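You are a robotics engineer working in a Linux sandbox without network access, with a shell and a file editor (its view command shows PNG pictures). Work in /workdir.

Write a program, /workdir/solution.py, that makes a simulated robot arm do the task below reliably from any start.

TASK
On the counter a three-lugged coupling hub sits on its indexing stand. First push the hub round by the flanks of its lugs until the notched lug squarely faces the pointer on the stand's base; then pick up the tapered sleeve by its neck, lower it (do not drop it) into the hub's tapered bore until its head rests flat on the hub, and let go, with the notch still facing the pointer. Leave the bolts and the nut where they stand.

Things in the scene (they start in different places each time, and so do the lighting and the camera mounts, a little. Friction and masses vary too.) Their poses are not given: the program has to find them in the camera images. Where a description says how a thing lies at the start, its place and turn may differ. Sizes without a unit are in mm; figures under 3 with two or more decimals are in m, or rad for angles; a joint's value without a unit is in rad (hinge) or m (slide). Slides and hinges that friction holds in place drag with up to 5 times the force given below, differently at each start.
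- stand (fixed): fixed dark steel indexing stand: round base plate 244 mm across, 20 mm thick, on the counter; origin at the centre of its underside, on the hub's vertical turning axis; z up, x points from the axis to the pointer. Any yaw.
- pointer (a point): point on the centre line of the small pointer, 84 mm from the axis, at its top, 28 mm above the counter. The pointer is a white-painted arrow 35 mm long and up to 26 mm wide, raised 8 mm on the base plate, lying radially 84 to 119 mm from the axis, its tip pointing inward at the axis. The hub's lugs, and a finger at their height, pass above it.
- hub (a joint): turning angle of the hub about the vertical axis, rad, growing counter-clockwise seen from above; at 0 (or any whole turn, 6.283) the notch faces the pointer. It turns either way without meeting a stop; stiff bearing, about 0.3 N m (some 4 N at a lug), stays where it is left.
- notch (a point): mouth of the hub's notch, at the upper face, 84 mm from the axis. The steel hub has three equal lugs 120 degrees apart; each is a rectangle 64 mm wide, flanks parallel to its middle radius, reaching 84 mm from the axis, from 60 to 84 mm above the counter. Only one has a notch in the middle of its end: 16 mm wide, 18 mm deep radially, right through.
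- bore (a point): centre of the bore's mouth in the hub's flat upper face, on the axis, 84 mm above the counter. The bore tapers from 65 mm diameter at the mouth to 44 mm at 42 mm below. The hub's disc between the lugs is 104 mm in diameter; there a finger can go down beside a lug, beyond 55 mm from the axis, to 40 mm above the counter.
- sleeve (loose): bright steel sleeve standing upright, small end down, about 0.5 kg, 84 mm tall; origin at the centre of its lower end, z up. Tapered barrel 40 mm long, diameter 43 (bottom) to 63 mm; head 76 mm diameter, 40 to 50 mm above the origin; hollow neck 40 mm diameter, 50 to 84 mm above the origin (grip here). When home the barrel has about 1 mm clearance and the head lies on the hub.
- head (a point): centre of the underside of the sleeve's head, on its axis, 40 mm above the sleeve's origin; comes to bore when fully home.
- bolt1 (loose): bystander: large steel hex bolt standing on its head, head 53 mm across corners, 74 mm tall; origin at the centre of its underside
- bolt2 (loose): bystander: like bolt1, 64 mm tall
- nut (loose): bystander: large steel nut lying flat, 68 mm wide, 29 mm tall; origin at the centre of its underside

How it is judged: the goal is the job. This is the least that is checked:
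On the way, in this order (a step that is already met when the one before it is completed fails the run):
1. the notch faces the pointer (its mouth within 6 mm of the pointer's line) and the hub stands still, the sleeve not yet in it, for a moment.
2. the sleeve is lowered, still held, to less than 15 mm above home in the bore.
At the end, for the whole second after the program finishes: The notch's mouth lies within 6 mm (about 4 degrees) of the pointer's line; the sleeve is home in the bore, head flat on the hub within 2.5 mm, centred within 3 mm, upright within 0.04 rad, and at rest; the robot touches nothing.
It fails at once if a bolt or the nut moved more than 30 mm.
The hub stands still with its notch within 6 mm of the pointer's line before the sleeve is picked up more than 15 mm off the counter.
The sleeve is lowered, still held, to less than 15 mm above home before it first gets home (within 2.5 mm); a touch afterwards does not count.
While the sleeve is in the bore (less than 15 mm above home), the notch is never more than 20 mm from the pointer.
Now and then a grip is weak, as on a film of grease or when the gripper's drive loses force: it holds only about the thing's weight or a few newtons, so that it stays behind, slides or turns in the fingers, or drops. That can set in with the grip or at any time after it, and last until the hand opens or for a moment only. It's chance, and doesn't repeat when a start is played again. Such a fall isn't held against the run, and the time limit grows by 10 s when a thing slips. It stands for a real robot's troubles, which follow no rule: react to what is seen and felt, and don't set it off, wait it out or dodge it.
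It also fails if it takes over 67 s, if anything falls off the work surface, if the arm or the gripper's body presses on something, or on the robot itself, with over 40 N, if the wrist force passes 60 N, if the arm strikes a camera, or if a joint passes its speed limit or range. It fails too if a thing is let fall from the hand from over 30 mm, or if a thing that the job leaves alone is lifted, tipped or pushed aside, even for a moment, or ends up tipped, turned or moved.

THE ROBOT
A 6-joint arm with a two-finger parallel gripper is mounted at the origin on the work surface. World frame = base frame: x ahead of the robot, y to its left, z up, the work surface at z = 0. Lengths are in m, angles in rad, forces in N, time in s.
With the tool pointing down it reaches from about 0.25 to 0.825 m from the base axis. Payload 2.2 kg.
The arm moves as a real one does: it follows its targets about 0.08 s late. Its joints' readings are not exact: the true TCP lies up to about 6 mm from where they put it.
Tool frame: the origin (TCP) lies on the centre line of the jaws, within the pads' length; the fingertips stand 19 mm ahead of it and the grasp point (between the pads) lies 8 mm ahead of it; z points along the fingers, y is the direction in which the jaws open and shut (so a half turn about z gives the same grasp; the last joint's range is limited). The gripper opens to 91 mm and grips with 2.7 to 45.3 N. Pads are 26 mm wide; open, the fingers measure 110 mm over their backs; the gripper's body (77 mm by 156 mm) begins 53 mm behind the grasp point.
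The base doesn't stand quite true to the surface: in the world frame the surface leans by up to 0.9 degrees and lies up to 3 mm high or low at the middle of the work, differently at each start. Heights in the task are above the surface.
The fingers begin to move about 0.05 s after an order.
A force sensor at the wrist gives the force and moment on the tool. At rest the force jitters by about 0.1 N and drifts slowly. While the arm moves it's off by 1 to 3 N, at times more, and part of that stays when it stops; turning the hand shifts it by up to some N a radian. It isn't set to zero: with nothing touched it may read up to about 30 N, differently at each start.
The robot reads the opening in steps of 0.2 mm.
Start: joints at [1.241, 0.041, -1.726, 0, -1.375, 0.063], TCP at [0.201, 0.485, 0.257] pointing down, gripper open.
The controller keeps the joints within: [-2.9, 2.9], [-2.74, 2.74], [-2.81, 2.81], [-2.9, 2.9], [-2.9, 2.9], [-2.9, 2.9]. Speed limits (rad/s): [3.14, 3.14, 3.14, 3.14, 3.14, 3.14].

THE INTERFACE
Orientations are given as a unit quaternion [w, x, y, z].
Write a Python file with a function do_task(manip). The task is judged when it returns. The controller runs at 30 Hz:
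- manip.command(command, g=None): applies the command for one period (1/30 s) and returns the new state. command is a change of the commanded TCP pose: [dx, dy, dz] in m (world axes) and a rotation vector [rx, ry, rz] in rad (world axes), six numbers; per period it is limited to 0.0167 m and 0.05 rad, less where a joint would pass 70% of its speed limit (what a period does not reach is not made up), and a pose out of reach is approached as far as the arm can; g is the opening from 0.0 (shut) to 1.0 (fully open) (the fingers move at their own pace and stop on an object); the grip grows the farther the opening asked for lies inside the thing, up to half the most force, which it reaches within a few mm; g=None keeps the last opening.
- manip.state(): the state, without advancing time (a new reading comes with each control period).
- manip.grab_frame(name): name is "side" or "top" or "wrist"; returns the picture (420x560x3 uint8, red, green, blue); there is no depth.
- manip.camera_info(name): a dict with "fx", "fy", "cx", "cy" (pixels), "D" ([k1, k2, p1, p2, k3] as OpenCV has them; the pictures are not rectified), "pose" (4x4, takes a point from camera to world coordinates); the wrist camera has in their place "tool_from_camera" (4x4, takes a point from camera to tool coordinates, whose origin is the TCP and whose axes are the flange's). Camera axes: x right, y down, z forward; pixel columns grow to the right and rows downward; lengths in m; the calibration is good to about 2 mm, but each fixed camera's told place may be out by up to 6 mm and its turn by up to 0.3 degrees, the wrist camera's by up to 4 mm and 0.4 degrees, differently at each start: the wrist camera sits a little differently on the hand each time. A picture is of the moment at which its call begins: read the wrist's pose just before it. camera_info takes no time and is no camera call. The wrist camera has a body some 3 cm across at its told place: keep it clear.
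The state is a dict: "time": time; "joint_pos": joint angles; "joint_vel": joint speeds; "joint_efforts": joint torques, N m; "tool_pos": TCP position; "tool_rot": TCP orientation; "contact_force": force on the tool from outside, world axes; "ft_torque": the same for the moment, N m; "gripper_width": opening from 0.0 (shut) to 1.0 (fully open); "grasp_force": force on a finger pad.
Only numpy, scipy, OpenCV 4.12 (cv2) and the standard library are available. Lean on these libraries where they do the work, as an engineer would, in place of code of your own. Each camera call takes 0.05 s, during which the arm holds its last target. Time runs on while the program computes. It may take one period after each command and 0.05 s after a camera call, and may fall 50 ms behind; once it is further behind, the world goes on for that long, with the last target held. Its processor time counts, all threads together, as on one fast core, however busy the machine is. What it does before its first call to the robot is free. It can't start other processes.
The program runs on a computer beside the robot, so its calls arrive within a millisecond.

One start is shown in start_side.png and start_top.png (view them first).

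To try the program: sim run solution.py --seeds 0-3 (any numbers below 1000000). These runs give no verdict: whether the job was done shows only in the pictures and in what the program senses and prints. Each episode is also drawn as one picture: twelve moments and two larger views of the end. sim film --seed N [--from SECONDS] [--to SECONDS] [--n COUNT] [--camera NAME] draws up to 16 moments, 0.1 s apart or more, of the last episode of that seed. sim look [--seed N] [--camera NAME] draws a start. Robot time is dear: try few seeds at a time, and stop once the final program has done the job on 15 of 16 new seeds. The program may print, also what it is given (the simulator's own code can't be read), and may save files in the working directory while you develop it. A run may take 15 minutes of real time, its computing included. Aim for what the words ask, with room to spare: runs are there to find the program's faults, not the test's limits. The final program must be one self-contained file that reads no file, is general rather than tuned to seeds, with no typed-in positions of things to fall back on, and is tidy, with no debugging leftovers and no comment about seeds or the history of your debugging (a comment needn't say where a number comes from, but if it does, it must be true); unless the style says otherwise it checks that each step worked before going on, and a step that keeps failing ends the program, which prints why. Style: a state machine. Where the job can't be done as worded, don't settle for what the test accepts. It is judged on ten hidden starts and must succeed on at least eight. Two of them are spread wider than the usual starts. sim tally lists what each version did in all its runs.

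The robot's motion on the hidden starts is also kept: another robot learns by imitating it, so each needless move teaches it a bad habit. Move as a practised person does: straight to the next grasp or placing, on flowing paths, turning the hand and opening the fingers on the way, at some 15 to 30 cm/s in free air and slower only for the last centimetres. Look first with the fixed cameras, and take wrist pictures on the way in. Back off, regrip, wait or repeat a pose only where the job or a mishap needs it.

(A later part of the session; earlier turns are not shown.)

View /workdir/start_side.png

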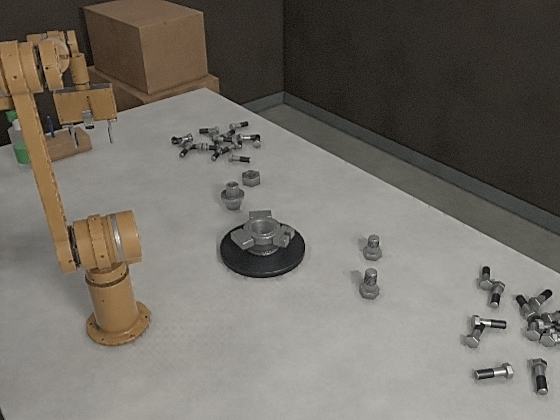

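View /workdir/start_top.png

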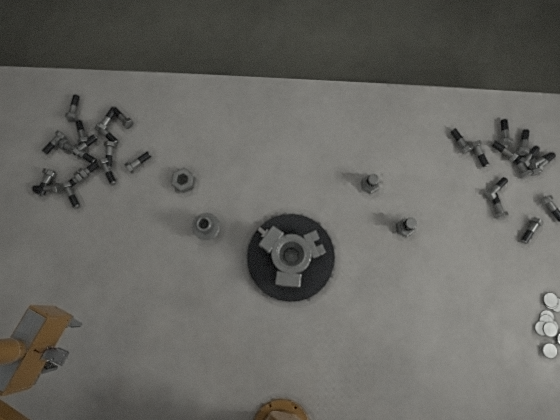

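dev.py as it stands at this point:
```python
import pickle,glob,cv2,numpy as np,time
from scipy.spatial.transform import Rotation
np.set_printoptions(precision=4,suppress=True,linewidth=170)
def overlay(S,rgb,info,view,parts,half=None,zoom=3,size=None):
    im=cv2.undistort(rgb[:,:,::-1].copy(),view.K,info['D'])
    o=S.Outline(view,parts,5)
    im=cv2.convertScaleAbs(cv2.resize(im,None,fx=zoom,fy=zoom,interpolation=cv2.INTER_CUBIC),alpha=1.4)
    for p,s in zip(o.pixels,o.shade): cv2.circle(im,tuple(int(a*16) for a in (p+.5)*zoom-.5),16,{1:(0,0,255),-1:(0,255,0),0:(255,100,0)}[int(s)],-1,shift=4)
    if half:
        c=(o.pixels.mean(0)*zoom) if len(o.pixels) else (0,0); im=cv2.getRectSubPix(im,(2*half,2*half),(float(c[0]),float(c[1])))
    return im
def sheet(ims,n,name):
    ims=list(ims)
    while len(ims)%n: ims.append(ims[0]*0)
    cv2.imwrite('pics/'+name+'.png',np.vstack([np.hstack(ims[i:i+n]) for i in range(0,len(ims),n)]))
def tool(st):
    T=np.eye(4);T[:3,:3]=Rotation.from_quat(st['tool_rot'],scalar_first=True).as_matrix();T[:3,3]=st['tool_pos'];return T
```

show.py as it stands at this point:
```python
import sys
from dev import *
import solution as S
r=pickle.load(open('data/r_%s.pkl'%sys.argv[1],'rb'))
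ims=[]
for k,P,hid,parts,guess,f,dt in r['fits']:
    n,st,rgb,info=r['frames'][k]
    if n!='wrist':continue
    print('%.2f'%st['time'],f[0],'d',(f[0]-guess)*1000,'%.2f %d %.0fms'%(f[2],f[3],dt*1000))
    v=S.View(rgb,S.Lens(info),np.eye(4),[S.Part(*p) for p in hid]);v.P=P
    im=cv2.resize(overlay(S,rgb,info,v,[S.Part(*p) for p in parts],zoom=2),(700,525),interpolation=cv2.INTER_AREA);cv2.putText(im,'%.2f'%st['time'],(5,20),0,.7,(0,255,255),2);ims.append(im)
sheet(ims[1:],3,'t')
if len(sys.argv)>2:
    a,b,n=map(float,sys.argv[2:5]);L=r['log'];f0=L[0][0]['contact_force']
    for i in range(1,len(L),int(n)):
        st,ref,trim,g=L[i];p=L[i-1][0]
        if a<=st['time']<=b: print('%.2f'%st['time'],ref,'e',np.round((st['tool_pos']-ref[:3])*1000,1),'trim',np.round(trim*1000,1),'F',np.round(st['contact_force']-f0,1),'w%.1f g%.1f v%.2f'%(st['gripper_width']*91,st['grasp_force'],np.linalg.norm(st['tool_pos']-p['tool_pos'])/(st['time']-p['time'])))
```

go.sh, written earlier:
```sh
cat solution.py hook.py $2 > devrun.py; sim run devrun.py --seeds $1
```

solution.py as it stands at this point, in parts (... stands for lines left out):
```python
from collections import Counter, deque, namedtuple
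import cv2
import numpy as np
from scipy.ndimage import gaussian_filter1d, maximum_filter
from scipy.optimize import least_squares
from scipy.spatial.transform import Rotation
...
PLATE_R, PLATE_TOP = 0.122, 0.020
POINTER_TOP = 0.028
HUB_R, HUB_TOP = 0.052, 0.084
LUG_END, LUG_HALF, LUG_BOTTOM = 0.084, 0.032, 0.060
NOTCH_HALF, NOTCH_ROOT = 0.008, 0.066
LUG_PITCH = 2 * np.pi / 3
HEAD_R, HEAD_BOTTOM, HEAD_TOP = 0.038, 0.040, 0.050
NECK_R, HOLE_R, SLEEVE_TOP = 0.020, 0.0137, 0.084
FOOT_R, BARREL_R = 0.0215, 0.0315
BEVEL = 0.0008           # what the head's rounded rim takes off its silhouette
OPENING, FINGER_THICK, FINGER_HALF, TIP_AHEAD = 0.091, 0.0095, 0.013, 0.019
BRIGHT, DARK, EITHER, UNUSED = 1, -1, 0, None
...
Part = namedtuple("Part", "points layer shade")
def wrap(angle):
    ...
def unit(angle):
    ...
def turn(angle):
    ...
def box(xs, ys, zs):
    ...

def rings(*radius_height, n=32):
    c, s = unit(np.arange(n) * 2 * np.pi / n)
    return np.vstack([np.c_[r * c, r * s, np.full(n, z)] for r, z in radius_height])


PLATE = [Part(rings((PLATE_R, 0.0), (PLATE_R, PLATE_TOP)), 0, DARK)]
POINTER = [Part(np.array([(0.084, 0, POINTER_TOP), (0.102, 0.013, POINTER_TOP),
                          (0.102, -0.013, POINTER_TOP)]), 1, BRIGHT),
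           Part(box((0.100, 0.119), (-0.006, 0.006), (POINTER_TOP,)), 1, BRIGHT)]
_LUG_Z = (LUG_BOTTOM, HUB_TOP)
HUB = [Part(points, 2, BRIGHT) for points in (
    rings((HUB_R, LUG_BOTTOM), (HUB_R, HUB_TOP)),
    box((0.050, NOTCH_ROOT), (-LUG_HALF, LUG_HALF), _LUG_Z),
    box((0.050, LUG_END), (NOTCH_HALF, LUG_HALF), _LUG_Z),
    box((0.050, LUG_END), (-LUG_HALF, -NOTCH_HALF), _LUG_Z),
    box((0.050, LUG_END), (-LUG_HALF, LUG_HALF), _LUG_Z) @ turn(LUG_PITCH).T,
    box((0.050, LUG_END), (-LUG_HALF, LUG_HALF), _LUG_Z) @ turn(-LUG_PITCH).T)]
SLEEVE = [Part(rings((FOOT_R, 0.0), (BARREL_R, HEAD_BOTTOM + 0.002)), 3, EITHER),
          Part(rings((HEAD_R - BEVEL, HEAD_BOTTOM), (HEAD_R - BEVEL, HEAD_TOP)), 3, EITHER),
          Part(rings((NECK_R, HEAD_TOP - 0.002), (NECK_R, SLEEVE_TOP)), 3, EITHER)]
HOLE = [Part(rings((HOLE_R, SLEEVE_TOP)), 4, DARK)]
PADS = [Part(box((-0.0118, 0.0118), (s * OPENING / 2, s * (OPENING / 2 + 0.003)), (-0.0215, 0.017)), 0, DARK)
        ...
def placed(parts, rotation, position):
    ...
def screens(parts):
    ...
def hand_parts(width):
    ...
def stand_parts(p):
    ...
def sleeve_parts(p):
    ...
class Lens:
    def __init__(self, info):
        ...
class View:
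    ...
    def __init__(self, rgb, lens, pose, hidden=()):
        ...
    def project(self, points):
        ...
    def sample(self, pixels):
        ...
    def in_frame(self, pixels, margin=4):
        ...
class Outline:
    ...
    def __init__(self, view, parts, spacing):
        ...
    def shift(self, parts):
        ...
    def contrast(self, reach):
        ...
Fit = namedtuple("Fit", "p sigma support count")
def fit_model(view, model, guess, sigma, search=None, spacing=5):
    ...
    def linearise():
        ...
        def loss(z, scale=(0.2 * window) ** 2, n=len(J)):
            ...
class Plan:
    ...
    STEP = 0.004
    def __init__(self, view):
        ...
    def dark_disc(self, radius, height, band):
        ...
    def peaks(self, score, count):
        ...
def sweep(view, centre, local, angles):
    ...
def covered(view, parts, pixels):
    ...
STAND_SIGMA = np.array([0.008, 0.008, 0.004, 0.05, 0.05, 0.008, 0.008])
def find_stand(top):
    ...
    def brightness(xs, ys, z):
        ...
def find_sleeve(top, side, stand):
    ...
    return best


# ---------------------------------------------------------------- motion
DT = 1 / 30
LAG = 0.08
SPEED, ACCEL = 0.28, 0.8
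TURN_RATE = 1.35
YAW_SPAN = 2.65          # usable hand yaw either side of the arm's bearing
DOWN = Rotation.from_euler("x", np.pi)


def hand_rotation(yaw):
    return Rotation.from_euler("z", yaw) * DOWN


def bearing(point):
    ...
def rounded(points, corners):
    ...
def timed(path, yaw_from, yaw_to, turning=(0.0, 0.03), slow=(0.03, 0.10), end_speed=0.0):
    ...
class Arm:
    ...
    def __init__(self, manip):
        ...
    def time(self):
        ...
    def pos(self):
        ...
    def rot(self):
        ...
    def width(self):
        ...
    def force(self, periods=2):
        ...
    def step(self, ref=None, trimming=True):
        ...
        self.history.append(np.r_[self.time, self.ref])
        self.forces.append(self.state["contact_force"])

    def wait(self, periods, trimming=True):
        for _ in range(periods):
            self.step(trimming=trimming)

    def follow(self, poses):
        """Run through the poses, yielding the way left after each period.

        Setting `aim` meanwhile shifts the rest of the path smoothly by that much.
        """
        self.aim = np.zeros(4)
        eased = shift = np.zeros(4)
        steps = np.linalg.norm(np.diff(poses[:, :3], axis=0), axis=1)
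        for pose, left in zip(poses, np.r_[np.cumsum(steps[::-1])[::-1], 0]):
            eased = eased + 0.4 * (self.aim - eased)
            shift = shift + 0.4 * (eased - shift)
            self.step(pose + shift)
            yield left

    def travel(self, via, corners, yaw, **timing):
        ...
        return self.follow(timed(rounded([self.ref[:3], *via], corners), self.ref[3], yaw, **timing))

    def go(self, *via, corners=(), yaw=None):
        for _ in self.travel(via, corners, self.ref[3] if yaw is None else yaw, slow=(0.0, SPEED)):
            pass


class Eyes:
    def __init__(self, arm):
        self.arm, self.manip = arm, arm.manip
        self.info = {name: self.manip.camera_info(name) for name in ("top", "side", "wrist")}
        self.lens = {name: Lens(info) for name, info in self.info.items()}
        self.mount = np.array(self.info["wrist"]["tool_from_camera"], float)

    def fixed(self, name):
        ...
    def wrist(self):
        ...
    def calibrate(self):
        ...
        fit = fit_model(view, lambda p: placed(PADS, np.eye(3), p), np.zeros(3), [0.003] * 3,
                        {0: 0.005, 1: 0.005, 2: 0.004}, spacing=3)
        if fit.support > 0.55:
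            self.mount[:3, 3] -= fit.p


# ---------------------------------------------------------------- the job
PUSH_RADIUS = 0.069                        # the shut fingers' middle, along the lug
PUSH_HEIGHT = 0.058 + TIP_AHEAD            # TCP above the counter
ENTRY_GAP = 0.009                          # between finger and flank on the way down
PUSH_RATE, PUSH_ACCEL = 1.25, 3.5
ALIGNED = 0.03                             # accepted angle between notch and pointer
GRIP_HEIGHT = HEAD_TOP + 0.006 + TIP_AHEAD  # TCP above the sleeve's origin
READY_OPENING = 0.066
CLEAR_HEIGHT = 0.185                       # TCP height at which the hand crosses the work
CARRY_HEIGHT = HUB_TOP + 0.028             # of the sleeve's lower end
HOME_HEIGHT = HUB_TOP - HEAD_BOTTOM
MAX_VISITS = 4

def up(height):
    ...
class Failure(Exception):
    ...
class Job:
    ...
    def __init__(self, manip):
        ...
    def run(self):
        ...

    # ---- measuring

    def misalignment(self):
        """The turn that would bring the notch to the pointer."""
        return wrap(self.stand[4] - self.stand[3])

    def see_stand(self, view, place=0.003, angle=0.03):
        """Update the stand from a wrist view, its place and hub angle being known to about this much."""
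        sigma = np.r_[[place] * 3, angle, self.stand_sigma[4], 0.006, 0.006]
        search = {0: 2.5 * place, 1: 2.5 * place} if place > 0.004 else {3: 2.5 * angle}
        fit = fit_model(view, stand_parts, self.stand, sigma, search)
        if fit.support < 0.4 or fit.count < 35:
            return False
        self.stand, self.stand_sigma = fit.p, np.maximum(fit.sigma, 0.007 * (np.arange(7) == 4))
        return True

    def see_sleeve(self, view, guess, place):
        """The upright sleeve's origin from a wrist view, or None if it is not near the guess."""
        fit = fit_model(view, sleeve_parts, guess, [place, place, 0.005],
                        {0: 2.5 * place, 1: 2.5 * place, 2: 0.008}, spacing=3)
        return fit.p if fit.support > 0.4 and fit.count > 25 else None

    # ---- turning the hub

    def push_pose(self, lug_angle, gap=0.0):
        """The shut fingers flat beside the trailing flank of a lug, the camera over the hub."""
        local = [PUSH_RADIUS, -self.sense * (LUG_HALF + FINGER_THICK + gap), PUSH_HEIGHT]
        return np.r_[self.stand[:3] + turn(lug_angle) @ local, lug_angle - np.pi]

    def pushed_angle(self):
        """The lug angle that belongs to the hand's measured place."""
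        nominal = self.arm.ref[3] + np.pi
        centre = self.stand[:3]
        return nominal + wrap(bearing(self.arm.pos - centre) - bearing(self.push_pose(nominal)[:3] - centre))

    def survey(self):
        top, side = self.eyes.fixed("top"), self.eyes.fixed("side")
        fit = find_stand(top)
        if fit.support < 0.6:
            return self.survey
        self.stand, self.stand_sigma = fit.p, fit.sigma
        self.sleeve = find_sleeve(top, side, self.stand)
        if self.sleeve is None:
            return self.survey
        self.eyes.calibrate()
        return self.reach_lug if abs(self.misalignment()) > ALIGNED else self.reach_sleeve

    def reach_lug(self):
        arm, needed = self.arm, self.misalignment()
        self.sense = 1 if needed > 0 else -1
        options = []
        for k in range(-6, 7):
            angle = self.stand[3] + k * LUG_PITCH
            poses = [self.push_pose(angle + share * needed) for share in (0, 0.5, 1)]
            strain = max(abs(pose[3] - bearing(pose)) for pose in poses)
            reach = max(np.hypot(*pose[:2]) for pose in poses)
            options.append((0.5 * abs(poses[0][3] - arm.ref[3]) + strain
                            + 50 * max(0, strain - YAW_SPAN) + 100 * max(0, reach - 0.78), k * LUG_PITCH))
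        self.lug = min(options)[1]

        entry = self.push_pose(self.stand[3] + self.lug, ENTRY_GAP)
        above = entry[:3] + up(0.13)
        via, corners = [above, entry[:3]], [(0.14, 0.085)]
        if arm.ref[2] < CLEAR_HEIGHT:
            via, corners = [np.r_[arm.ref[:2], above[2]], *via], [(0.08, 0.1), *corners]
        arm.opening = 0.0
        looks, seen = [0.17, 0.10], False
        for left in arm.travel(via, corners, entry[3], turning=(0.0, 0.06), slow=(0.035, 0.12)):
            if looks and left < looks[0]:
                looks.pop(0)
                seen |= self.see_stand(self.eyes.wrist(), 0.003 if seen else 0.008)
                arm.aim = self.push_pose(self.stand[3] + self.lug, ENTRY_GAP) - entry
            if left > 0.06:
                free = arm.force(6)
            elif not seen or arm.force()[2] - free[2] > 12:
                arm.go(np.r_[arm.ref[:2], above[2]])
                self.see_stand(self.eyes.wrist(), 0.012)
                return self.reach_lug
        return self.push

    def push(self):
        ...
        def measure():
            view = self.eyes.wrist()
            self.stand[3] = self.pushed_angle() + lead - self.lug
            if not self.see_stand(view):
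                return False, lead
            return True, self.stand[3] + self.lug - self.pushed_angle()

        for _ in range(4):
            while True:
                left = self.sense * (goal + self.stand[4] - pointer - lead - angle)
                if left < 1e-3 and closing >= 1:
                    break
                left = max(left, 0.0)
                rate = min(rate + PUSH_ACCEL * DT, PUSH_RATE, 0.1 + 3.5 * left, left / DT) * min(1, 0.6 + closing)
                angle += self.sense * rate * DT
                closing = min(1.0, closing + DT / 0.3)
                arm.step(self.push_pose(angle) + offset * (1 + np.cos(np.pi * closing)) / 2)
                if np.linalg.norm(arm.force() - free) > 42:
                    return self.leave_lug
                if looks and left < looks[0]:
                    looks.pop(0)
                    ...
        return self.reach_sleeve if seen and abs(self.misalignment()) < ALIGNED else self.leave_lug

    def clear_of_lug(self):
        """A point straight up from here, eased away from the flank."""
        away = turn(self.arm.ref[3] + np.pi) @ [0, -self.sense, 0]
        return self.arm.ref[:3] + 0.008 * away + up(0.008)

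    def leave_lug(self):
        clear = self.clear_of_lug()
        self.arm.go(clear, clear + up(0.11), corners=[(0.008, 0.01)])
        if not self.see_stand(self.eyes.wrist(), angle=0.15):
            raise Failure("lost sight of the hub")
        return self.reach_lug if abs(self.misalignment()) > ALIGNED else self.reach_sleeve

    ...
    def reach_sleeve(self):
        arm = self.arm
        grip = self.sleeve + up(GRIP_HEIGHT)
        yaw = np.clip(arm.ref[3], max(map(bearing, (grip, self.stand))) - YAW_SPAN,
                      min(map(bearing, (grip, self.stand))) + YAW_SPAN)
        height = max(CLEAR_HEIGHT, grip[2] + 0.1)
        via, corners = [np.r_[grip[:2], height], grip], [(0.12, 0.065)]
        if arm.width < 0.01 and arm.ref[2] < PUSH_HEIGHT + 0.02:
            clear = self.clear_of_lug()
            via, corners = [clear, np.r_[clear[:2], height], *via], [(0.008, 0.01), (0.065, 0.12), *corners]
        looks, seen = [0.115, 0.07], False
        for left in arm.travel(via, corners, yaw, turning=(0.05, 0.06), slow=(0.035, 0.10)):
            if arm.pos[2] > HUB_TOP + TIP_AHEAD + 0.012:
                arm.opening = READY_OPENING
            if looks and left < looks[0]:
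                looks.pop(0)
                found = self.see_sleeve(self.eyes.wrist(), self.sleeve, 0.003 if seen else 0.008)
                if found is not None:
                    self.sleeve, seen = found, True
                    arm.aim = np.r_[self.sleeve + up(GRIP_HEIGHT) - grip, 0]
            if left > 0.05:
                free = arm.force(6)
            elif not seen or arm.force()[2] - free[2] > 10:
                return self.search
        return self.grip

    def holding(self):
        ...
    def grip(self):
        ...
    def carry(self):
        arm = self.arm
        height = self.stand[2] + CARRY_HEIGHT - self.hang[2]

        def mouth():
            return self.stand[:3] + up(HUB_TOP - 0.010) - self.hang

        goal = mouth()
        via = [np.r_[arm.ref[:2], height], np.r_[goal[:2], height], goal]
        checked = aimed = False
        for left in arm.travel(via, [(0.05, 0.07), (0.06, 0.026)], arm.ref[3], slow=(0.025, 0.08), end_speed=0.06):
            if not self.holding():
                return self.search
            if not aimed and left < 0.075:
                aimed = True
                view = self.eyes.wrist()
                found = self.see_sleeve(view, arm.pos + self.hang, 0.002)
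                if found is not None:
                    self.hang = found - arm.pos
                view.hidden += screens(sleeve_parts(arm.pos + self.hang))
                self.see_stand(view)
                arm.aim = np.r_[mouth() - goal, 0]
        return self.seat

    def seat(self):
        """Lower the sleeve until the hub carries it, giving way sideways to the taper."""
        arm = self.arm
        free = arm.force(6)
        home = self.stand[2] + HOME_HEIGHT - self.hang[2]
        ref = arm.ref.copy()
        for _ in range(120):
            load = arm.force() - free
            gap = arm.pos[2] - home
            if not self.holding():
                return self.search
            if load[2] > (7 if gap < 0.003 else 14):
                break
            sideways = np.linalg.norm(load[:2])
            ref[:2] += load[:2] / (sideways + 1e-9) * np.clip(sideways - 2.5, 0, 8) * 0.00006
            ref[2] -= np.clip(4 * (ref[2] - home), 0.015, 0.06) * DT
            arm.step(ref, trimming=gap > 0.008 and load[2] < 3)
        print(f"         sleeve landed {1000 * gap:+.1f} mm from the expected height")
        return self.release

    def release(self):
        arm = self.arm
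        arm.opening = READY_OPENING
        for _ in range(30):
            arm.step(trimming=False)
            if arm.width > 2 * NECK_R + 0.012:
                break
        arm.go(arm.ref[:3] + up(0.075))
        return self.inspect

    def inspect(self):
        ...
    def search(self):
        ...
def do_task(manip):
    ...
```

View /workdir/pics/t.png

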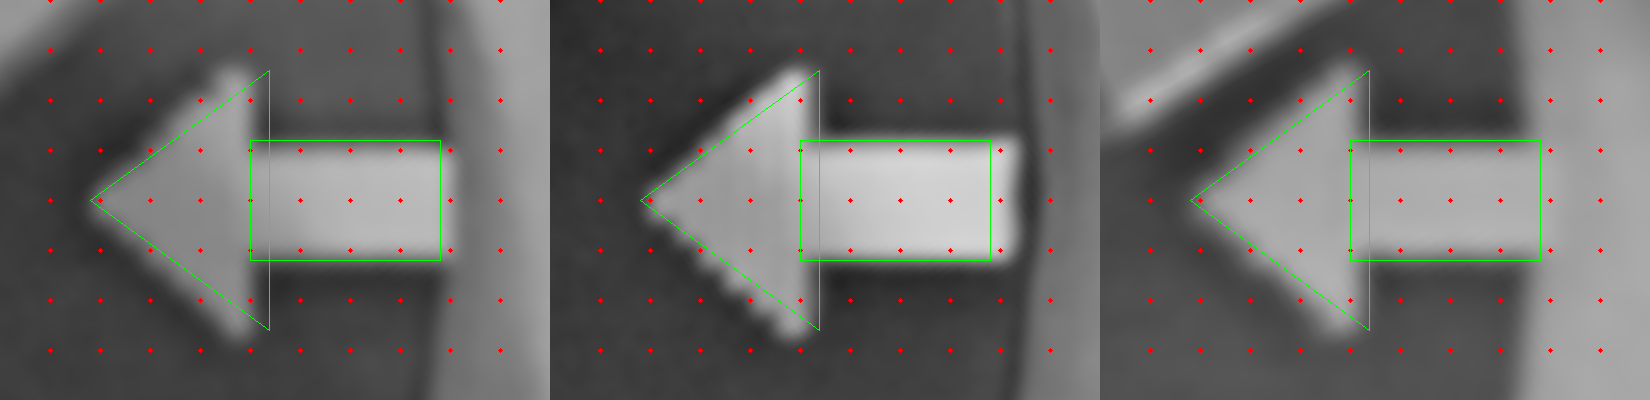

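```bash
cd /workdir; python3 - <<'E'
s=open('solution.py').read()
def rep(a,b):
    global s
    assert s.count(a)==1,(s.count(a),a)
    s=s.replace(a,b)
def between(a,b,new):
    global s
    i=s.index(a);j=s.index(b,i);s=s[:i]+new+s[j:]
between("POINTER = [","_LUG_Z",'''_POINTER_Z = (PLATE_TOP, POINTER_TOP)
POINTER = [Part(np.vstack([box((0.084,), (-0.001, 0.001), _POINTER_Z),
                           box((0.098, 0.100), (-0.013, 0.013), _POINTER_Z)]), 1, BRIGHT),
           Part(box((0.096, 0.1195), (-0.006, 0.006), _POINTER_Z), 1, BRIGHT)]
''')
between("    def follow(self","class Eyes",'''    def follow(self, poses, looks=()):
        """Run through the poses, yielding after each period the way left and whether to take a picture.

        `looks` are the ways left at which pictures are due. The steps on either side of one are
        lengthened to bridge its pause. Setting `aim` shifts the rest of the path smoothly by that much.
        """
        self.aim = np.zeros(4)
        eased = shift = np.zeros(4)
        steps = np.linalg.norm(np.diff(poses[:, :3], axis=0), axis=1)
        table = np.c_[poses, np.r_[np.cumsum(steps[::-1])[::-1], 0]]
        index = np.arange(len(poses))
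        due = [np.interp(-way, -table[:, 4], index) for way in looks]
        phase, look = -1.0, False
        while phase < index[-1]:
            looked, look = look, bool(due) and phase + 1 >= due[0]
            phase += BRIDGE if look or looked else 1
            due = due[look:]
            *pose, left = (np.interp(phase, index, column) for column in table.T)
            eased = eased + 0.4 * (self.aim - eased)
            shift = shift + 0.4 * (eased - shift)
            self.step(pose + shift)
            yield left, look

    def travel(self, via, corners, yaw, looks=(), **timing):
        """Follow a rounded path from here through the points `via`, ending at the given yaw."""
        return self.follow(timed(rounded([self.ref[:3], *via], corners), self.ref[3], yaw, **timing), looks)

    def go(self, *via, corners=(), yaw=None):
        for _ in self.travel(via, corners, self.ref[3] if yaw is None else yaw, slow=(0.0, SPEED)):
            pass


''')
rep("TURN_RATE = 1.35\n","TURN_RATE = 1.35\nBRIDGE = 1.55            # periods' worth of path in the steps before and after a picture\n")
rep("PUSH_RADIUS = 0.069 ","PUSH_RADIUS = 0.071 ")
rep("ENTRY_GAP = 0.009                          # between finger and flank on the way down","PUSH_SIDE = LUG_HALF + FINGER_THICK         # and across it\nENTRY_GAP = 0.14                           # angle between finger and flank on the way down")
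rep("HEAD_TOP + 0.006 + TIP","HEAD_TOP + 0.007 + TIP")
between("    def push_pose","    def survey",'''    def push_pose(self, lug_angle, centre=None, press=0.0):
        """The shut fingers flat against the trailing flank of a lug, the camera over the hub."""
        centre = self.stand[:3] if centre is None else centre
        local = [PUSH_RADIUS, self.sense * (press - PUSH_SIDE), PUSH_HEIGHT]
        return np.r_[centre + turn(lug_angle) @ local, lug_angle - np.pi]

    def entry_pose(self):
        return self.push_pose(self.stand[3] + self.lug - self.sense * ENTRY_GAP)

    def touching_angle(self):
        """The lug's angle if its flank touches the fingers where they are measured to be."""
        nominal = self.arm.ref[3] + np.pi
        spoke = (self.arm.pos - self.stand[:3])[:2]
        angle = bearing(spoke) + self.sense * np.arcsin(PUSH_SIDE / np.linalg.norm(spoke))
        return nominal + wrap(angle - nominal)

''')
between("        entry = self.push_pose(self.stand[3] + self.lug, ENTRY_GAP)","    def leave_lug",'''        entry = self.entry_pose()
        above = entry[:3] + up(0.13)
        via, corners = [above, entry[:3]], [(0.14, 0.085)]
        if arm.ref[2] < CLEAR_HEIGHT:
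            via, corners = [np.r_[arm.ref[:2], above[2]], *via], [(0.08, 0.1), *corners]
        arm.opening = 0.0
        seen, free = False, arm.force()
        for left, look in arm.travel(via, corners, entry[3], looks=(0.17, 0.10), turning=(0.0, 0.06),
                                     slow=(0.035, 0.12), end_speed=0.05):
            if look:
                seen |= self.see_stand(self.eyes.wrist(), 0.003 if seen else 0.008)
                arm.aim = self.entry_pose() - entry
            if left > 0.06:
                free = arm.force(6)
            elif not seen or arm.force()[2] - free[2] > 12:
                return self.leave_lug
        return self.push

    def push(self):
        """Sweep the fingers round the axis, measuring on the way how the hub lies against them."""
        arm, sense = self.arm, self.sense
        self.stand[4] = self.stand[3] + sense * ((sense * self.misalignment() + 0.5) % (2 * np.pi) - 0.5)
        looks = [way for way in (0.5, 0.16) if way < abs(self.stand[4] - self.stand[3]) - 0.15]
        angle, centre, free = arm.ref[3] + np.pi, self.stand[:3].copy(), arm.force(4)
        ordered = deque([angle] * 3, maxlen=3)
        rate = 0.0
        press = 0.0     # how far the hand's target leads it, to overcome the bearing's drag
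        lead = 0.0      # how far the lug is seen to be ahead of touching_angle
        for _ in range(8 * 30):
            goal = self.stand[4] + self.lug
            to_order = max(0.0, sense * (goal - angle))
            rate = min(rate + PUSH_ACCEL * DT, PUSH_RATE, 0.1 + 4 * to_order, to_order / DT)
            angle += sense * rate * DT
            behind = sense * (ordered[0] - self.touching_angle() - lead) * PUSH_RADIUS
            press += 0.15 * np.clip(behind, -0.005, 0.005)
            ordered.append(angle)
            centre += 0.1 * (self.stand[:3] - centre)
            arm.step(self.push_pose(angle, centre, press), trimming=False)
            if np.linalg.norm(arm.force() - free) > 38:
                break
            self.stand[3] = self.touching_angle() + lead - self.lug
            left = sense * (self.stand[4] - self.stand[3])
            arrived = left < 0.008
            if arrived:
                arm.wait(2, trimming=False)
            if arrived or (looks and left < looks[0]):
                looks = looks[1:]
                seen = self.see_stand(self.eyes.wrist(), pointer=0.002)
                if seen:
                    lead = self.stand[3] + self.lug - self.touching_angle()
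                if arrived and sense * self.misalignment() < ALIGNED / 2:
                    print(f"         notch {1000 * LUG_END * self.misalignment():+.1f} mm from the pointer")
                    return self.reach_sleeve if seen and abs(self.misalignment()) < ALIGNED else self.leave_lug
        return self.leave_lug

    def clear_of_lug(self):
        """A point a little off the flank and up, from which the fingers rise without rubbing."""
        away = turn(self.arm.ref[3] + np.pi) @ [0, -self.sense, 0]
        return self.arm.pos + 0.008 * away + up(0.006)

''')
rep("def see_stand(self, view, place=0.003, angle=0.03):","def see_stand(self, view, place=0.003, angle=0.03, pointer=None):")
rep("angle, self.stand_sigma[4], 0.006","angle, pointer or self.stand_sigma[4], 0.006")
rep("        self.stand, self.stand_sigma = fit.p, np.max","        self.stand, self.stand_sigma = fit.p.copy(), np.max")
rep('''        looks, seen = [0.115, 0.07], False
        for left in arm.travel(via, corners, yaw, turning=(0.05, 0.06), slow=(0.035, 0.10)):''','''        seen, free = False, arm.force()
        for left, look in arm.travel(via, corners, yaw, looks=(0.115, 0.07), turning=(0.05, 0.06)):''')
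rep('''            if looks and left < looks[0]:
                looks.pop(0)
                found''','''            if look:
                found''')
rep('''        checked = aimed = False
        for left in arm.travel(via, [(0.05, 0.07), (0.06, 0.026)], arm.ref[3], slow=(0.025, 0.08), end_speed=0.06):''','''        for _, look in arm.travel(via, [(0.05, 0.07), (0.06, 0.026)], arm.ref[3], looks=(0.08,),
                                  slow=(0.025, 0.09), end_speed=0.08):''')
rep('''            if not aimed and left < 0.075:
                aimed = True
''','''            if look:
''')
rep("np.clip(4 * (ref[2] - home), 0.015, 0.06)","np.clip(6 * (ref[2] - home), 0.018, 0.08)")
rep('''        arm.opening = READY_OPENING
        for _ in range(30):
            arm.step(trimming=False)''','''        arm.opening = READY_OPENING
        eased = np.r_[arm.ref[:2], arm.pos[2] + 0.001, arm.ref[3]]
        for _ in range(30):
            arm.step((arm.ref + eased) / 2, trimming=False)''')
open('solution.py','w').write(s)
E
cat > touch.py <<'E'
_J2=Job
class Job(_J2):
    def inspect(self):
        super().inspect();arm=self.arm
        f=self.see_sleeve(self.eyes.wrist(),self.stand[:3]+up(HOME_HEIGHT),.003)
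        arm.opening=.058
        arm.go(f+up(HEAD_TOP+TIP_AHEAD+.008));arm.wait(5);free=arm.force(3);ref=arm.ref.copy()
        while arm.force()[2]-free[2]<4 and ref[2]>f[2]+.055:
            ref[2]-=.0003;arm.step(ref,trimming=False)
        print('TOUCH gap by sleeve est, by stand est',(arm.pos[2]-f[2]-HEAD_TOP-TIP_AHEAD)*1000,(arm.pos[2]-self.stand[2]-.094-TIP_AHEAD)*1000)
        arm.go(arm.ref[:3]+up(.07))
E
sh go.sh 2-5 touch.py
```

```text
seed 2: stopped at 0.32 s: the program stopped with an error, or used up its computing time (0.32 s, 0.07 s of it while the program computed)
  peaks (forces smoothed over 0.04 s; joint_speed as a share of its limit): {'wrist_N': 0.01, 'joint_speed': 0.0}
  printed:
    Traceback (most recent call last):
      File "/workdir/devrun.py", line 834, in do_task
        try:_do(_M(m))
            ~~~^^^^^^^
      File "/workdir/devrun.py", line 802, in do_task
        Job(manip).run()
        ~~~~~~~~~~~~~~^^
      File "/workdir/devrun.py", line 556, in run
        state = state()
      File "/workdir/devrun.py", line 630, in reach_lug
        for left, look in arm.travel(via, corners, entry[3], looks=(0.17, 0.10), turning=(0.0, 0.06),
                          ~~~~~~~~~~^^^^^^^^^^^^^^^^^^^^^^^^^^^^^^^^^^^^^^^^^^^^^^^^^^^^^^^^^^^^^^^^^
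      File "/workdir/devrun.py", line 470, in follow
        due = due[look:]
              ~~~^^^^^^^
    TypeError: slice indices must be integers or None or have an __index__ method
      0.0 s  survey
      0.0 s  reach_lug
    rec 15917992
seed 3: stopped at 0.32 s: the program stopped with an error, or used up its computing time (0.32 s, 0.07 s of it while the program computed)
  peaks (forces smoothed over 0.04 s; joint_speed as a share of its limit): {'wrist_N': 0.01, 'joint_speed': 0.0}
  printed:
    Traceback (most recent call last):
      File "/workdir/devrun.py", line 834, in do_task
        try:_do(_M(m))
            ~~~^^^^^^^
      File "/workdir/devrun.py", line 802, in do_task
        Job(manip).run()
        ~~~~~~~~~~~~~~^^
      File "/workdir/devrun.py", line 556, in run
        state = state()
      File "/workdir/devrun.py", line 630, in reach_lug
        for left, look in arm.travel(via, corners, entry[3], looks=(0.17, 0.10), turning=(0.0, 0.06),
                          ~~~~~~~~~~^^^^^^^^^^^^^^^^^^^^^^^^^^^^^^^^^^^^^^^^^^^^^^^^^^^^^^^^^^^^^^^^^
      File "/workdir/devrun.py", line 470, in follow
        due = due[look:]
              ~~~^^^^^^^
    TypeError: slice indices must be integers or None or have an __index__ method
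      0.0 s  survey
      0.0 s  reach_lug
    rec 15917980
seed 4: stopped at 0.32 s: the program stopped with an error, or used up its computing time (0.32 s, 0.07 s of it while the program computed)
  peaks (forces smoothed over 0.04 s; joint_speed as a share of its limit): {'wrist_N': 0.01, 'joint_speed': 0.0}
  printed:
    Traceback (most recent call last):
      File "/workdir/devrun.py", line 834, in do_task
        try:_do(_M(m))
            ~~~^^^^^^^
      File "/workdir/devrun.py", line 802, in do_task
        Job(manip).run()
        ~~~~~~~~~~~~~~^^
      File "/workdir/devrun.py", line 556, in run
        state = state()
      File "/workdir/devrun.py", line 630, in reach_lug
        for left, look in arm.travel(via, corners, entry[3], looks=(0.17, 0.10), turning=(0.0, 0.06),
                          ~~~~~~~~~~^^^^^^^^^^^^^^^^^^^^^^^^^^^^^^^^^^^^^^^^^^^^^^^^^^^^^^^^^^^^^^^^^
      File "/workdir/devrun.py", line 470, in follow
        due = due[look:]
              ~~~^^^^^^^
    TypeError: slice indices must be integers or None or have an __index__ method
      0.0 s  survey
      0.0 s  reach_lug
    rec 15918156
seed 5: stopped at 0.32 s: the program stopped with an error, or used up its computing time (0.32 s, 0.07 s of it while the program computed)
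  peaks (forces smoothed over 0.04 s; joint_speed as a share of its limit): {'wrist_N': 0.02, 'joint_speed': 0.0}
  printed:
    Traceback (most recent call last):
      File "/workdir/devrun.py", line 834, in do_task
        try:_do(_M(m))
            ~~~^^^^^^^
      File "/workdir/devrun.py", line 802, in do_task
        Job(manip).run()
        ~~~~~~~~~~~~~~^^
      File "/workdir/devrun.py", line 556, in run
        state = state()
      File "/workdir/devrun.py", line 630, in reach_lug
        for left, look in arm.travel(via, corners, entry[3], looks=(0.17, 0.10), turning=(0.0, 0.06),
                          ~~~~~~~~~~^^^^^^^^^^^^^^^^^^^^^^^^^^^^^^^^^^^^^^^^^^^^^^^^^^^^^^^^^^^^^^^^^
      File "/workdir/devrun.py", line 470, in follow
        due = due[look:]
              ~~~^^^^^^^
    TypeError: slice indices must be integers or None or have an __index__ method
      0.0 s  survey
      0.0 s  reach_lug
    rec 15918118
4 run
```

```bash
cd /workdir; sed -i 's/due = due\[look:\]/due = due[1:] if look else due/' solution.py; sh go.sh 2 touch.py 2>&1 | tee o.txt; grep -q Traceback o.txt || sh go.sh 3-5 touch.py
```

```text
seed 2: ran (16.58 s, 0.07 s of it while the program computed)
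  peaks (forces smoothed over 0.04 s; joint_speed as a share of its limit): {'wrist_N': 17.17, 'joint_speed': 0.46}
  printed:
      0.0 s  survey
      0.0 s  reach_lug
      3.5 s  push
             notch +0.4 mm from the pointer
      6.5 s  reach_sleeve
      9.0 s  grip
      9.4 s  carry
     11.6 s  seat
             sleeve landed +2.7 mm from the expected height
     12.1 s  release
     12.9 s  inspect
    [ 0.0651 -0.3666  3.8045] -0.23928560878012917
    TOUCH gap by sleeve est, by stand est -0.4433389390730257 3.3190327334670124
    done: the notch faces the pointer and the sleeve is home
    rec 15970586
seed 2 drawn, picture: /workdir/pics/film_17_2.png
1 run
seed 3: ran (16.37 s, 0.05 s of it while the program computed)
  peaks (forces smoothed over 0.04 s; joint_speed as a share of its limit): {'wrist_N': 21.09, 'joint_speed': 0.46}
  printed:
      0.0 s  survey
      0.0 s  reach_lug
      3.7 s  push
             notch -0.2 mm from the pointer
      5.6 s  reach_sleeve
      8.6 s  grip
      9.0 s  carry
     11.5 s  seat
             sleeve landed +3.3 mm from the expected height
     12.1 s  release
     13.0 s  inspect
    [0.3416 1.0811 2.4712] 1.2696935484029268
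    TOUCH gap by sleeve est, by stand est 2.3273181360929964 4.812816535796533
    done: the notch faces the pointer and the sleeve is home
    rec 16019630
seed 4: ran (15.68 s, 0.07 s of it while the program computed)
  peaks (forces smoothed over 0.04 s; joint_speed as a share of its limit): {'wrist_N': 12.99, 'joint_speed': 0.45}
  printed:
      0.0 s  survey
      0.0 s  reach_lug
      3.8 s  push
             notch +0.2 mm from the pointer
      6.8 s  reach_sleeve
      8.7 s  grip
      9.1 s  carry
     10.8 s  seat
             sleeve landed +2.0 mm from the expected height
     11.3 s  release
     12.2 s  inspect
    [-0.2966 -0.9618  2.7023] -0.5750582818560073
    TOUCH gap by sleeve est, by stand est 1.3523287116803708 4.138163307511354
    done: the notch faces the pointer and the sleeve is home
    rec 16016814
seed 5: ran (14.68 s, 0.07 s of it while the program computed)
  peaks (forces smoothed over 0.04 s; joint_speed as a share of its limit): {'wrist_N': 16.75, 'joint_speed': 0.48}
  printed:
      0.0 s  survey
      0.0 s  reach_lug
      3.0 s  push
             notch -0.5 mm from the pointer
      4.8 s  reach_sleeve
      7.2 s  grip
      7.6 s  carry
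      9.6 s  seat
             sleeve landed +4.0 mm from the expected height
     10.2 s  release
     11.1 s  inspect
    [ 0.1833 -0.2336  4.7554] 0.8704009800088315
    TOUCH gap by sleeve est, by stand est -0.1177628522552425 4.73729134514531
    done: the notch faces the pointer and the sleeve is home
    rec 16016058
seed 3 drawn, picture: /workdir/pics/film_20_3.png
seed 4 drawn, picture: /workdir/pics/film_20_4.png
seed 5 drawn, picture: /workdir/pics/film_20_5.png
3 run
```

```bash
cd /workdir; cat > t7.py <<'E'
import sys
from dev import *
for n in sys.argv[1:]:
  r=pickle.load(open('data/r_%s.pkl'%n,'rb'));L=r['log']
  held=[i for i,l in enumerate(L) if l[0]['grasp_force']>20]
  a,b=L[held[1]][0],L[held[-1]][0]
  w=[x for x in r['fits'] if r['frames'][x[0]][0]=='wrist'][1:]
  print(n,'pick',a['tool_pos'],'land',b['tool_pos'],'diff %.1f'%((b['tool_pos'][2]-a['tool_pos'][2])*1000),'w %.1f'%(a['gripper_width']*91))
  print('   z:',' '.join('%s%.1f(%.2f)'%('S' if len(x[4])==7 else 'v',x[5][0][2]*1000,x[5][2]) for x in w))
  print('   lean',w[-2][5][0][5:],' release F',np.round([L[i][0]['contact_force']-L[held[-1]+14][0]['contact_force'] for i in range(held[-1]-3,held[-1]+9,2)],0).tolist())
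E
python3 t7.py 15643308 15644502 15970586 16019630 16016814 16016058; python3 show.py 16019630 3.3 6.3 2 | tail -42; sim film --seed 5 --from 9.5 --to 11.2 --n 4 --camera side
```

```text
15643308 pick [ 0.6672 -0.1627  0.073 ] land [0.6125 0.0162 0.1187] diff 45.7 w 39.9
   z: S0.4(0.63) S0.1(0.78) S0.7(0.58) S0.2(0.54) S-0.1(0.73) v-0.2(0.73) v-0.9(0.72) v110.4(0.72) S-0.7(0.76) v42.9(0.63) S-0.1(0.74)
   lean []  release F [[1.0, -1.0, 1.0], [-1.0, -0.0, 6.0], [-1.0, -0.0, 8.0], [1.0, 1.0, 2.0], [-14.0, -7.0, 20.0], [-8.0, -5.0, 14.0]]
15644502 pick [0.494  0.2776 0.0719] land [0.6789 0.0596 0.1138] diff 41.9 w 38.8
   z: S-4.0(0.76) S-4.3(0.81) S-3.0(0.52) S-2.3(0.79) S-2.1(0.78) v-2.3(0.74) v-2.9(0.64) v109.9(0.82) S-3.8(0.85) v38.3(0.75) S-4.1(0.89)
   lean []  release F [[-1.0, 1.0, 3.0], [-2.0, -0.0, 5.0], [-3.0, 0.0, 5.0], [1.0, 2.0, 6.0], [3.0, 6.0, 10.0], [3.0, 8.0, 12.0]]
15970586 pick [ 0.5069 -0.2525  0.0715] land [0.5878 0.0585 0.119 ] diff 47.5 w 39.7
   z: S-2.6(0.89) S-3.5(0.89) S-0.9(0.66) S-0.6(0.75) S-0.6(0.79) v-0.6(0.77) v-2.8(0.70) v110.3(0.60) S-1.9(0.86) v46.3(0.80) S-1.5(0.85) v46.3(0.79)
   lean [ 0.0053 -0.0124]  release F [[0.0, 2.0, -4.0], [-1.0, 1.0, 6.0], [-1.0, 1.0, 2.0], [0.0, 1.0, 2.0], [0.0, 1.0, 2.0], [0.0, 1.0, 2.0]]
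16019630 pick [0.4783 0.3671 0.0754] land [ 0.5811 -0.0616  0.1191] diff 43.7 w 38.8
   z: S-4.3(0.72) S-5.2(0.75) S-4.6(0.59) S-4.3(0.70) S-4.3(0.72) v1.5(0.81) v0.8(0.82) v104.3(0.64) S-5.1(0.76) v41.7(0.69) S-4.8(0.82) v41.7(0.70)
   lean [ 0.0108 -0.0253]  release F [[-1.0, -0.0, 10.0], [-2.0, -0.0, 12.0], [0.0, -1.0, 6.0], [1.0, -0.0, 2.0], [1.0, 0.0, 1.0], [1.0, 0.0, 1.0]]
16016814 pick [ 0.5004 -0.1593  0.0801] land [ 0.6649 -0.0741  0.1223] diff 42.2 w 38.7
   z: S-0.7(0.82) S-1.5(0.81) S0.9(0.66) S1.1(0.76) S1.0(0.79) v2.7(0.82) v5.4(0.76) v111.1(0.61) S-0.3(0.82) v46.8(0.67) S0.1(0.80) v46.8(0.72)
   lean [-0.0039  0.0012]  release F [[1.0, 2.0, -3.0], [-1.0, 1.0, 3.0], [-1.0, 1.0, 2.0], [-0.0, 0.0, 2.0], [0.0, 1.0, 2.0], [0.0, 0.0, 2.0]]
16016058 pick [ 0.49   -0.1953  0.0728] land [0.4737 0.0872 0.1206] diff 47.8 w 39.9
   z: S-1.2(0.79) S-2.2(0.79) S-2.0(0.60) S-1.1(0.66) S-0.5(0.78) v1.6(0.77) v-1.7(0.76) v111.9(0.67) S-2.0(0.79) v46.7(0.81) S-2.1(0.79) v46.8(0.80)
   lean [ 0.0116 -0.0133]  release F [[2.0, -3.0, 8.0], [-1.0, -2.0, 14.0], [2.0, -1.0, 10.0], [2.0, -0.0, 3.0], [1.0, -1.0, 2.0], [2.0, -0.0, 2.0]]
3.37 [ 0.5787 -0.146   0.1039  1.0275] e [ 5.1 -1.3 15.3] trim [ 1.8 -0.6 -2.6 -2.2  2.2  1.7] F [-0.4 -1.1 -1.2] w0.5 g0.0 v0.17
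3.43 [ 0.5786 -0.146   0.0959  1.0275] e [ 4.2 -1.1 12.7] trim [ 0.8 -0.3 -3.6 -1.6  3.1  1.7] F [-1.3  0.   0.4] w0.5 g0.0 v0.16
3.50 [ 0.5786 -0.146   0.0879  1.0276] e [ 2.8 -0.8 10.6] trim [-0.1 -0.1 -4.2 -1.1  4.1  1.5] F [-0.6 -0.8 -0. ] w0.5 g0.0 v0.15
3.57 [ 0.5786 -0.146   0.0799  1.0276] e [ 1.4 -0.5  8.9] trim [-0.7  0.1 -4.3 -0.7  5.   1.3] F [-1.4  0.3  0.6] w0.5 g0.0 v0.15
3.63 [ 0.5786 -0.146   0.0735  1.0276] e [ 0.3 -0.3  6.2] trim [-0.9  0.2 -4.  -0.4  5.3  1.1] F [ 0.6 -0.6 -0.7] w0.5 g0.0 v0.14
3.70 [ 0.5783 -0.146   0.0718  1.0237] e [-0.4 -0.1  0.5] trim [-1.   0.3 -3.8 -0.3  5.3  0.9] F [ 0.6 -0.  -0.9] w0.5 g0.0 v0.10
3.77 [ 0.5769 -0.1461  0.0718  1.0042] e [ 0.1  0.1 -3. ] trim [-1.   0.3 -3.8 -0.3  5.3  0.9] F [ 0.5  0.1 -0.2] w0.5 g0.0 v0.04
3.83 [ 0.5743 -0.1461  0.0718  0.9692] e [ 1.6  0.4 -4.3] trim [-1.   0.3 -3.8 -0.3  5.3  0.9] F [ 0.7  0.3 -0.2] w0.5 g0.0 v0.03
3.90 [ 0.5703 -0.1459  0.0718  0.9187] e [ 3.   0.6 -5.8] trim [-1.   0.3 -3.8 -0.3  5.3  0.9] F [ 0.8 -0.  -0. ] w0.5 g0.0 v0.05
3.97 [ 0.565  -0.1452  0.0718  0.8526] e [ 4.3  0.4 -6.4] trim [-1.   0.3 -3.8 -0.3  5.3  0.9] F [ 0.4 -0.7  0.5] w0.5 g0.0 v0.06
4.03 [ 0.5586 -0.1438  0.0718  0.772 ] e [ 7.8 -0.9 -6.3] trim [-1.   0.3 -3.8 -0.3  5.3  0.9] F [11.6 -6.5 -8.2] w0.5 g5.7 v0.02
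4.10 [ 0.5516 -0.1412  0.0718  0.6887] e [ 9.9 -2.8 -6.3] trim [-1.   0.3 -3.8 -0.3  5.3  0.9] F [12.1 -5.3 -9.8] w0.5 g5.5 v0.10
4.17 [ 0.5447 -0.1378  0.0718  0.6054] e [ 9.8 -4.7 -5.9] trim [-1.   0.3 -3.8 -0.3  5.3  0.9] F [12.4 -3.5 -6.8] w0.5 g4.9 v0.11
4.23 [ 0.5381 -0.1338  0.0718  0.522 ] e [ 9.5 -6.8 -5.3] trim [-1.   0.3 -3.8 -0.3  5.3  0.9] F [13.  -5.1 -7.8] w0.5 g5.0 v0.11
4.30 [ 0.532  -0.1292  0.0718  0.4387] e [ 8.6 -8.1 -5.2] trim [-1.   0.3 -3.8 -0.3  5.3  0.9] F [11.7 -7.  -7. ] w0.5 g5.1 v0.12
4.37 [ 0.5265 -0.1243  0.0718  0.3554] e [ 7.6 -8.9 -5.3] trim [-1.   0.3 -3.8 -0.3  5.3  0.9] F [ 9.8 -9.4 -6.8] w0.5 g5.2 v0.12
4.43 [ 0.5215 -0.1191  0.0718  0.272 ] e [ 6.5 -9.5 -5.3] trim [-1.   0.3 -3.8 -0.3  5.3  0.9] F [ 8.  -9.2 -6.1] w0.5 g5.3 v0.11
4.50 [ 0.517  -0.1137  0.0718  0.1887] e [  5.5 -10.   -5.4] trim [-1.   0.3 -3.8 -0.3  5.3  0.9] F [ 6.9 -9.9 -6.6] w0.5 g5.5 v0.11
4.57 [ 0.5131 -0.1081  0.0718  0.1054] e [  4.6 -10.6  -5.4] trim [-1.   0.3 -3.8 -0.3  5.3  0.9] F [  6.7 -10.2  -5.6] w0.5 g5.4 v0.10
4.63 [ 0.5096 -0.1021  0.0718  0.022 ] e [  3.7 -11.3  -5.4] trim [-1.   0.3 -3.8 -0.3  5.3  0.9] F [  4.3 -11.1  -5.5] w0.5 g5.5 v0.10
4.70 [ 0.5067 -0.0959  0.0718 -0.0613] e [  2.7 -11.8  -5.4] trim [-1.   0.3 -3.8 -0.3  5.3  0.9] F [  4.9 -12.   -3.4] w0.5 g5.6 v0.10
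4.77 [ 0.5043 -0.0894  0.0718 -0.1446] e [  1.7 -12.3  -5.5] trim [-1.   0.3 -3.8 -0.3  5.3  0.9] F [  1.5 -12.8  -4.4] w0.5 g5.7 v0.10
4.88 [ 0.5024 -0.0827  0.0719 -0.228 ] e [ -0.  -10.9  -5.6] trim [-1.   0.3 -3.8 -0.3  5.3  0.9] F [  0.1 -12.8  -2.4] w0.5 g6.1 v0.05
4.95 [ 0.5011 -0.076   0.072  -0.3089] e [ -0.5 -13.   -5.7] trim [-1.   0.3 -3.8 -0.3  5.3  0.9] F [ -4.2 -13.8   0.2] w0.5 g6.5 v0.08
5.02 [ 0.5006 -0.0702  0.0721 -0.3724] e [ -1.8 -12.5  -5.8] trim [-1.   0.3 -3.8 -0.3  5.3  0.9] F [ -3.8 -13.6   1.5] w0.5 g6.6 v0.10
5.08 [ 0.5005 -0.0658  0.0721 -0.4201] e [ -2.9 -11.   -5.8] trim [-1.   0.3 -3.8 -0.3  5.3  0.9] F [ -8.  -14.2   5.6] w0.5 g7.2 v0.09
5.20 [ 0.5006 -0.0623  0.0722 -0.4559] e [-3.7 -7.7 -5.9] trim [-1.   0.3 -3.8 -0.3  5.3  0.9] F [-13.5 -12.9   9.3] w0.5 g8.2 v0.05
5.27 [ 0.5007 -0.0599  0.0723 -0.4828] e [-3.9 -8.2 -5.9] trim [-1.   0.3 -3.8 -0.3  5.3  0.9] F [-12.7 -13.3   8.9] w0.5 g8.2 v0.03
5.33 [ 0.5008 -0.0579  0.0724 -0.503 ] e [-4.1 -7.9 -6. ] trim [-1.   0.3 -3.8 -0.3  5.3  0.9] F [-13.6 -12.3  10.1] w0.5 g8.3 v0.03
5.40 [ 0.501  -0.0564  0.0724 -0.5181] e [-4.3 -7.3 -6. ] trim [-1.   0.3 -3.8 -0.3  5.3  0.9] F [-14.3 -12.2  10.5] w0.5 g8.5 v0.03
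5.47 [ 0.501  -0.0553  0.0725 -0.5295] e [-4.4 -6.8 -6.1] trim [-1.   0.3 -3.8 -0.3  5.3  0.9] F [-14.9 -12.2  10. ] w0.5 g8.7 v0.02
5.53 [ 0.5011 -0.0546  0.0725 -0.5381] e [-4.4 -6.4 -6.1] trim [-1.   0.3 -3.8 -0.3  5.3  0.9] F [-14.7 -12.2  10. ] w0.5 g8.7 v0.02
5.60 [ 0.5011 -0.0546  0.0725 -0.5381] e [-4.4 -5.7 -6.1] trim [-1.   0.3 -3.8 -0.3  5.3  0.9] F [-14.6 -12.4  10.1] w0.5 g8.7 v0.01
5.72 [ 0.5    -0.0561  0.0725 -0.5381] e [-3.3 -4.  -6. ] trim [-0.   1.2 -2.9  0.6  4.3  1.8] F [-13.6 -12.5   7.7] w0.5 g8.4 v0.00
5.78 [ 0.4972 -0.0603  0.0725 -0.5381] e [-0.5  0.3 -5.9] trim [ 0.9  2.2 -1.9  1.6  3.3  2.8] F [ -4.9 -13.2  -3.2] w0.5 g6.2 v0.00
5.85 [ 0.4943 -0.0647  0.0741 -0.5381] e [ 2.1  4.4 -6.4] trim [ 1.7  3.  -0.9  2.5  2.4  3.5] F [-0.2 -1.5 -0.6] w0.5 g0.0 v0.02
5.92 [ 0.4928 -0.0669  0.0788 -0.5381] e [ 3.5  5.2 -8. ] trim [ 1.9  3.  -0.   2.8  1.4  3.2] F [-1.7 -0.8 -1.1] w0.5 g0.0 v0.06
5.98 [ 0.4926 -0.0672  0.0872 -0.5381] e [  2.9   3.8 -10.4] trim [1.4 2.4 0.6 2.8 0.9 2.5] F [-0.3 -1.3 -0.4] w0.5 g0.0 v0.11
6.05 [ 0.4926 -0.0672  0.0991 -0.5381] e [  0.1   3.  -14.3] trim [0.9 1.6 0.7 2.6 0.7 1.7] F [-0.5 -2.3  0.3] w0.5 g0.0 v0.13
6.12 [ 0.4926 -0.0672  0.1145 -0.5381] e [ -3.3   2.6 -19.9] trim [ 1.1  0.9  0.9  2.3 -0.2  0.9] F [ 0.2 -2.6 -0.9] w0.5 g0.0 v0.17
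6.18 [ 0.4926 -0.0664  0.1299 -0.5381] e [ -4.2   1.4 -21.4] trim [ 2.   0.3  1.4  1.9 -1.2  0.2] F [ 0.2 -3.  -0.5] w0.5 g0.0 v0.23
6.25 [ 0.4924 -0.0626  0.1428 -0.5381] e [ -2.6  -2.5 -18.1] trim [ 2.9 -0.2  2.1  1.5 -2.2 -0.3] F [-0.9 -0.4  0.4] w0.5 g0.0 v0.24
picture: /workdir/pics/part_0_5.png
```

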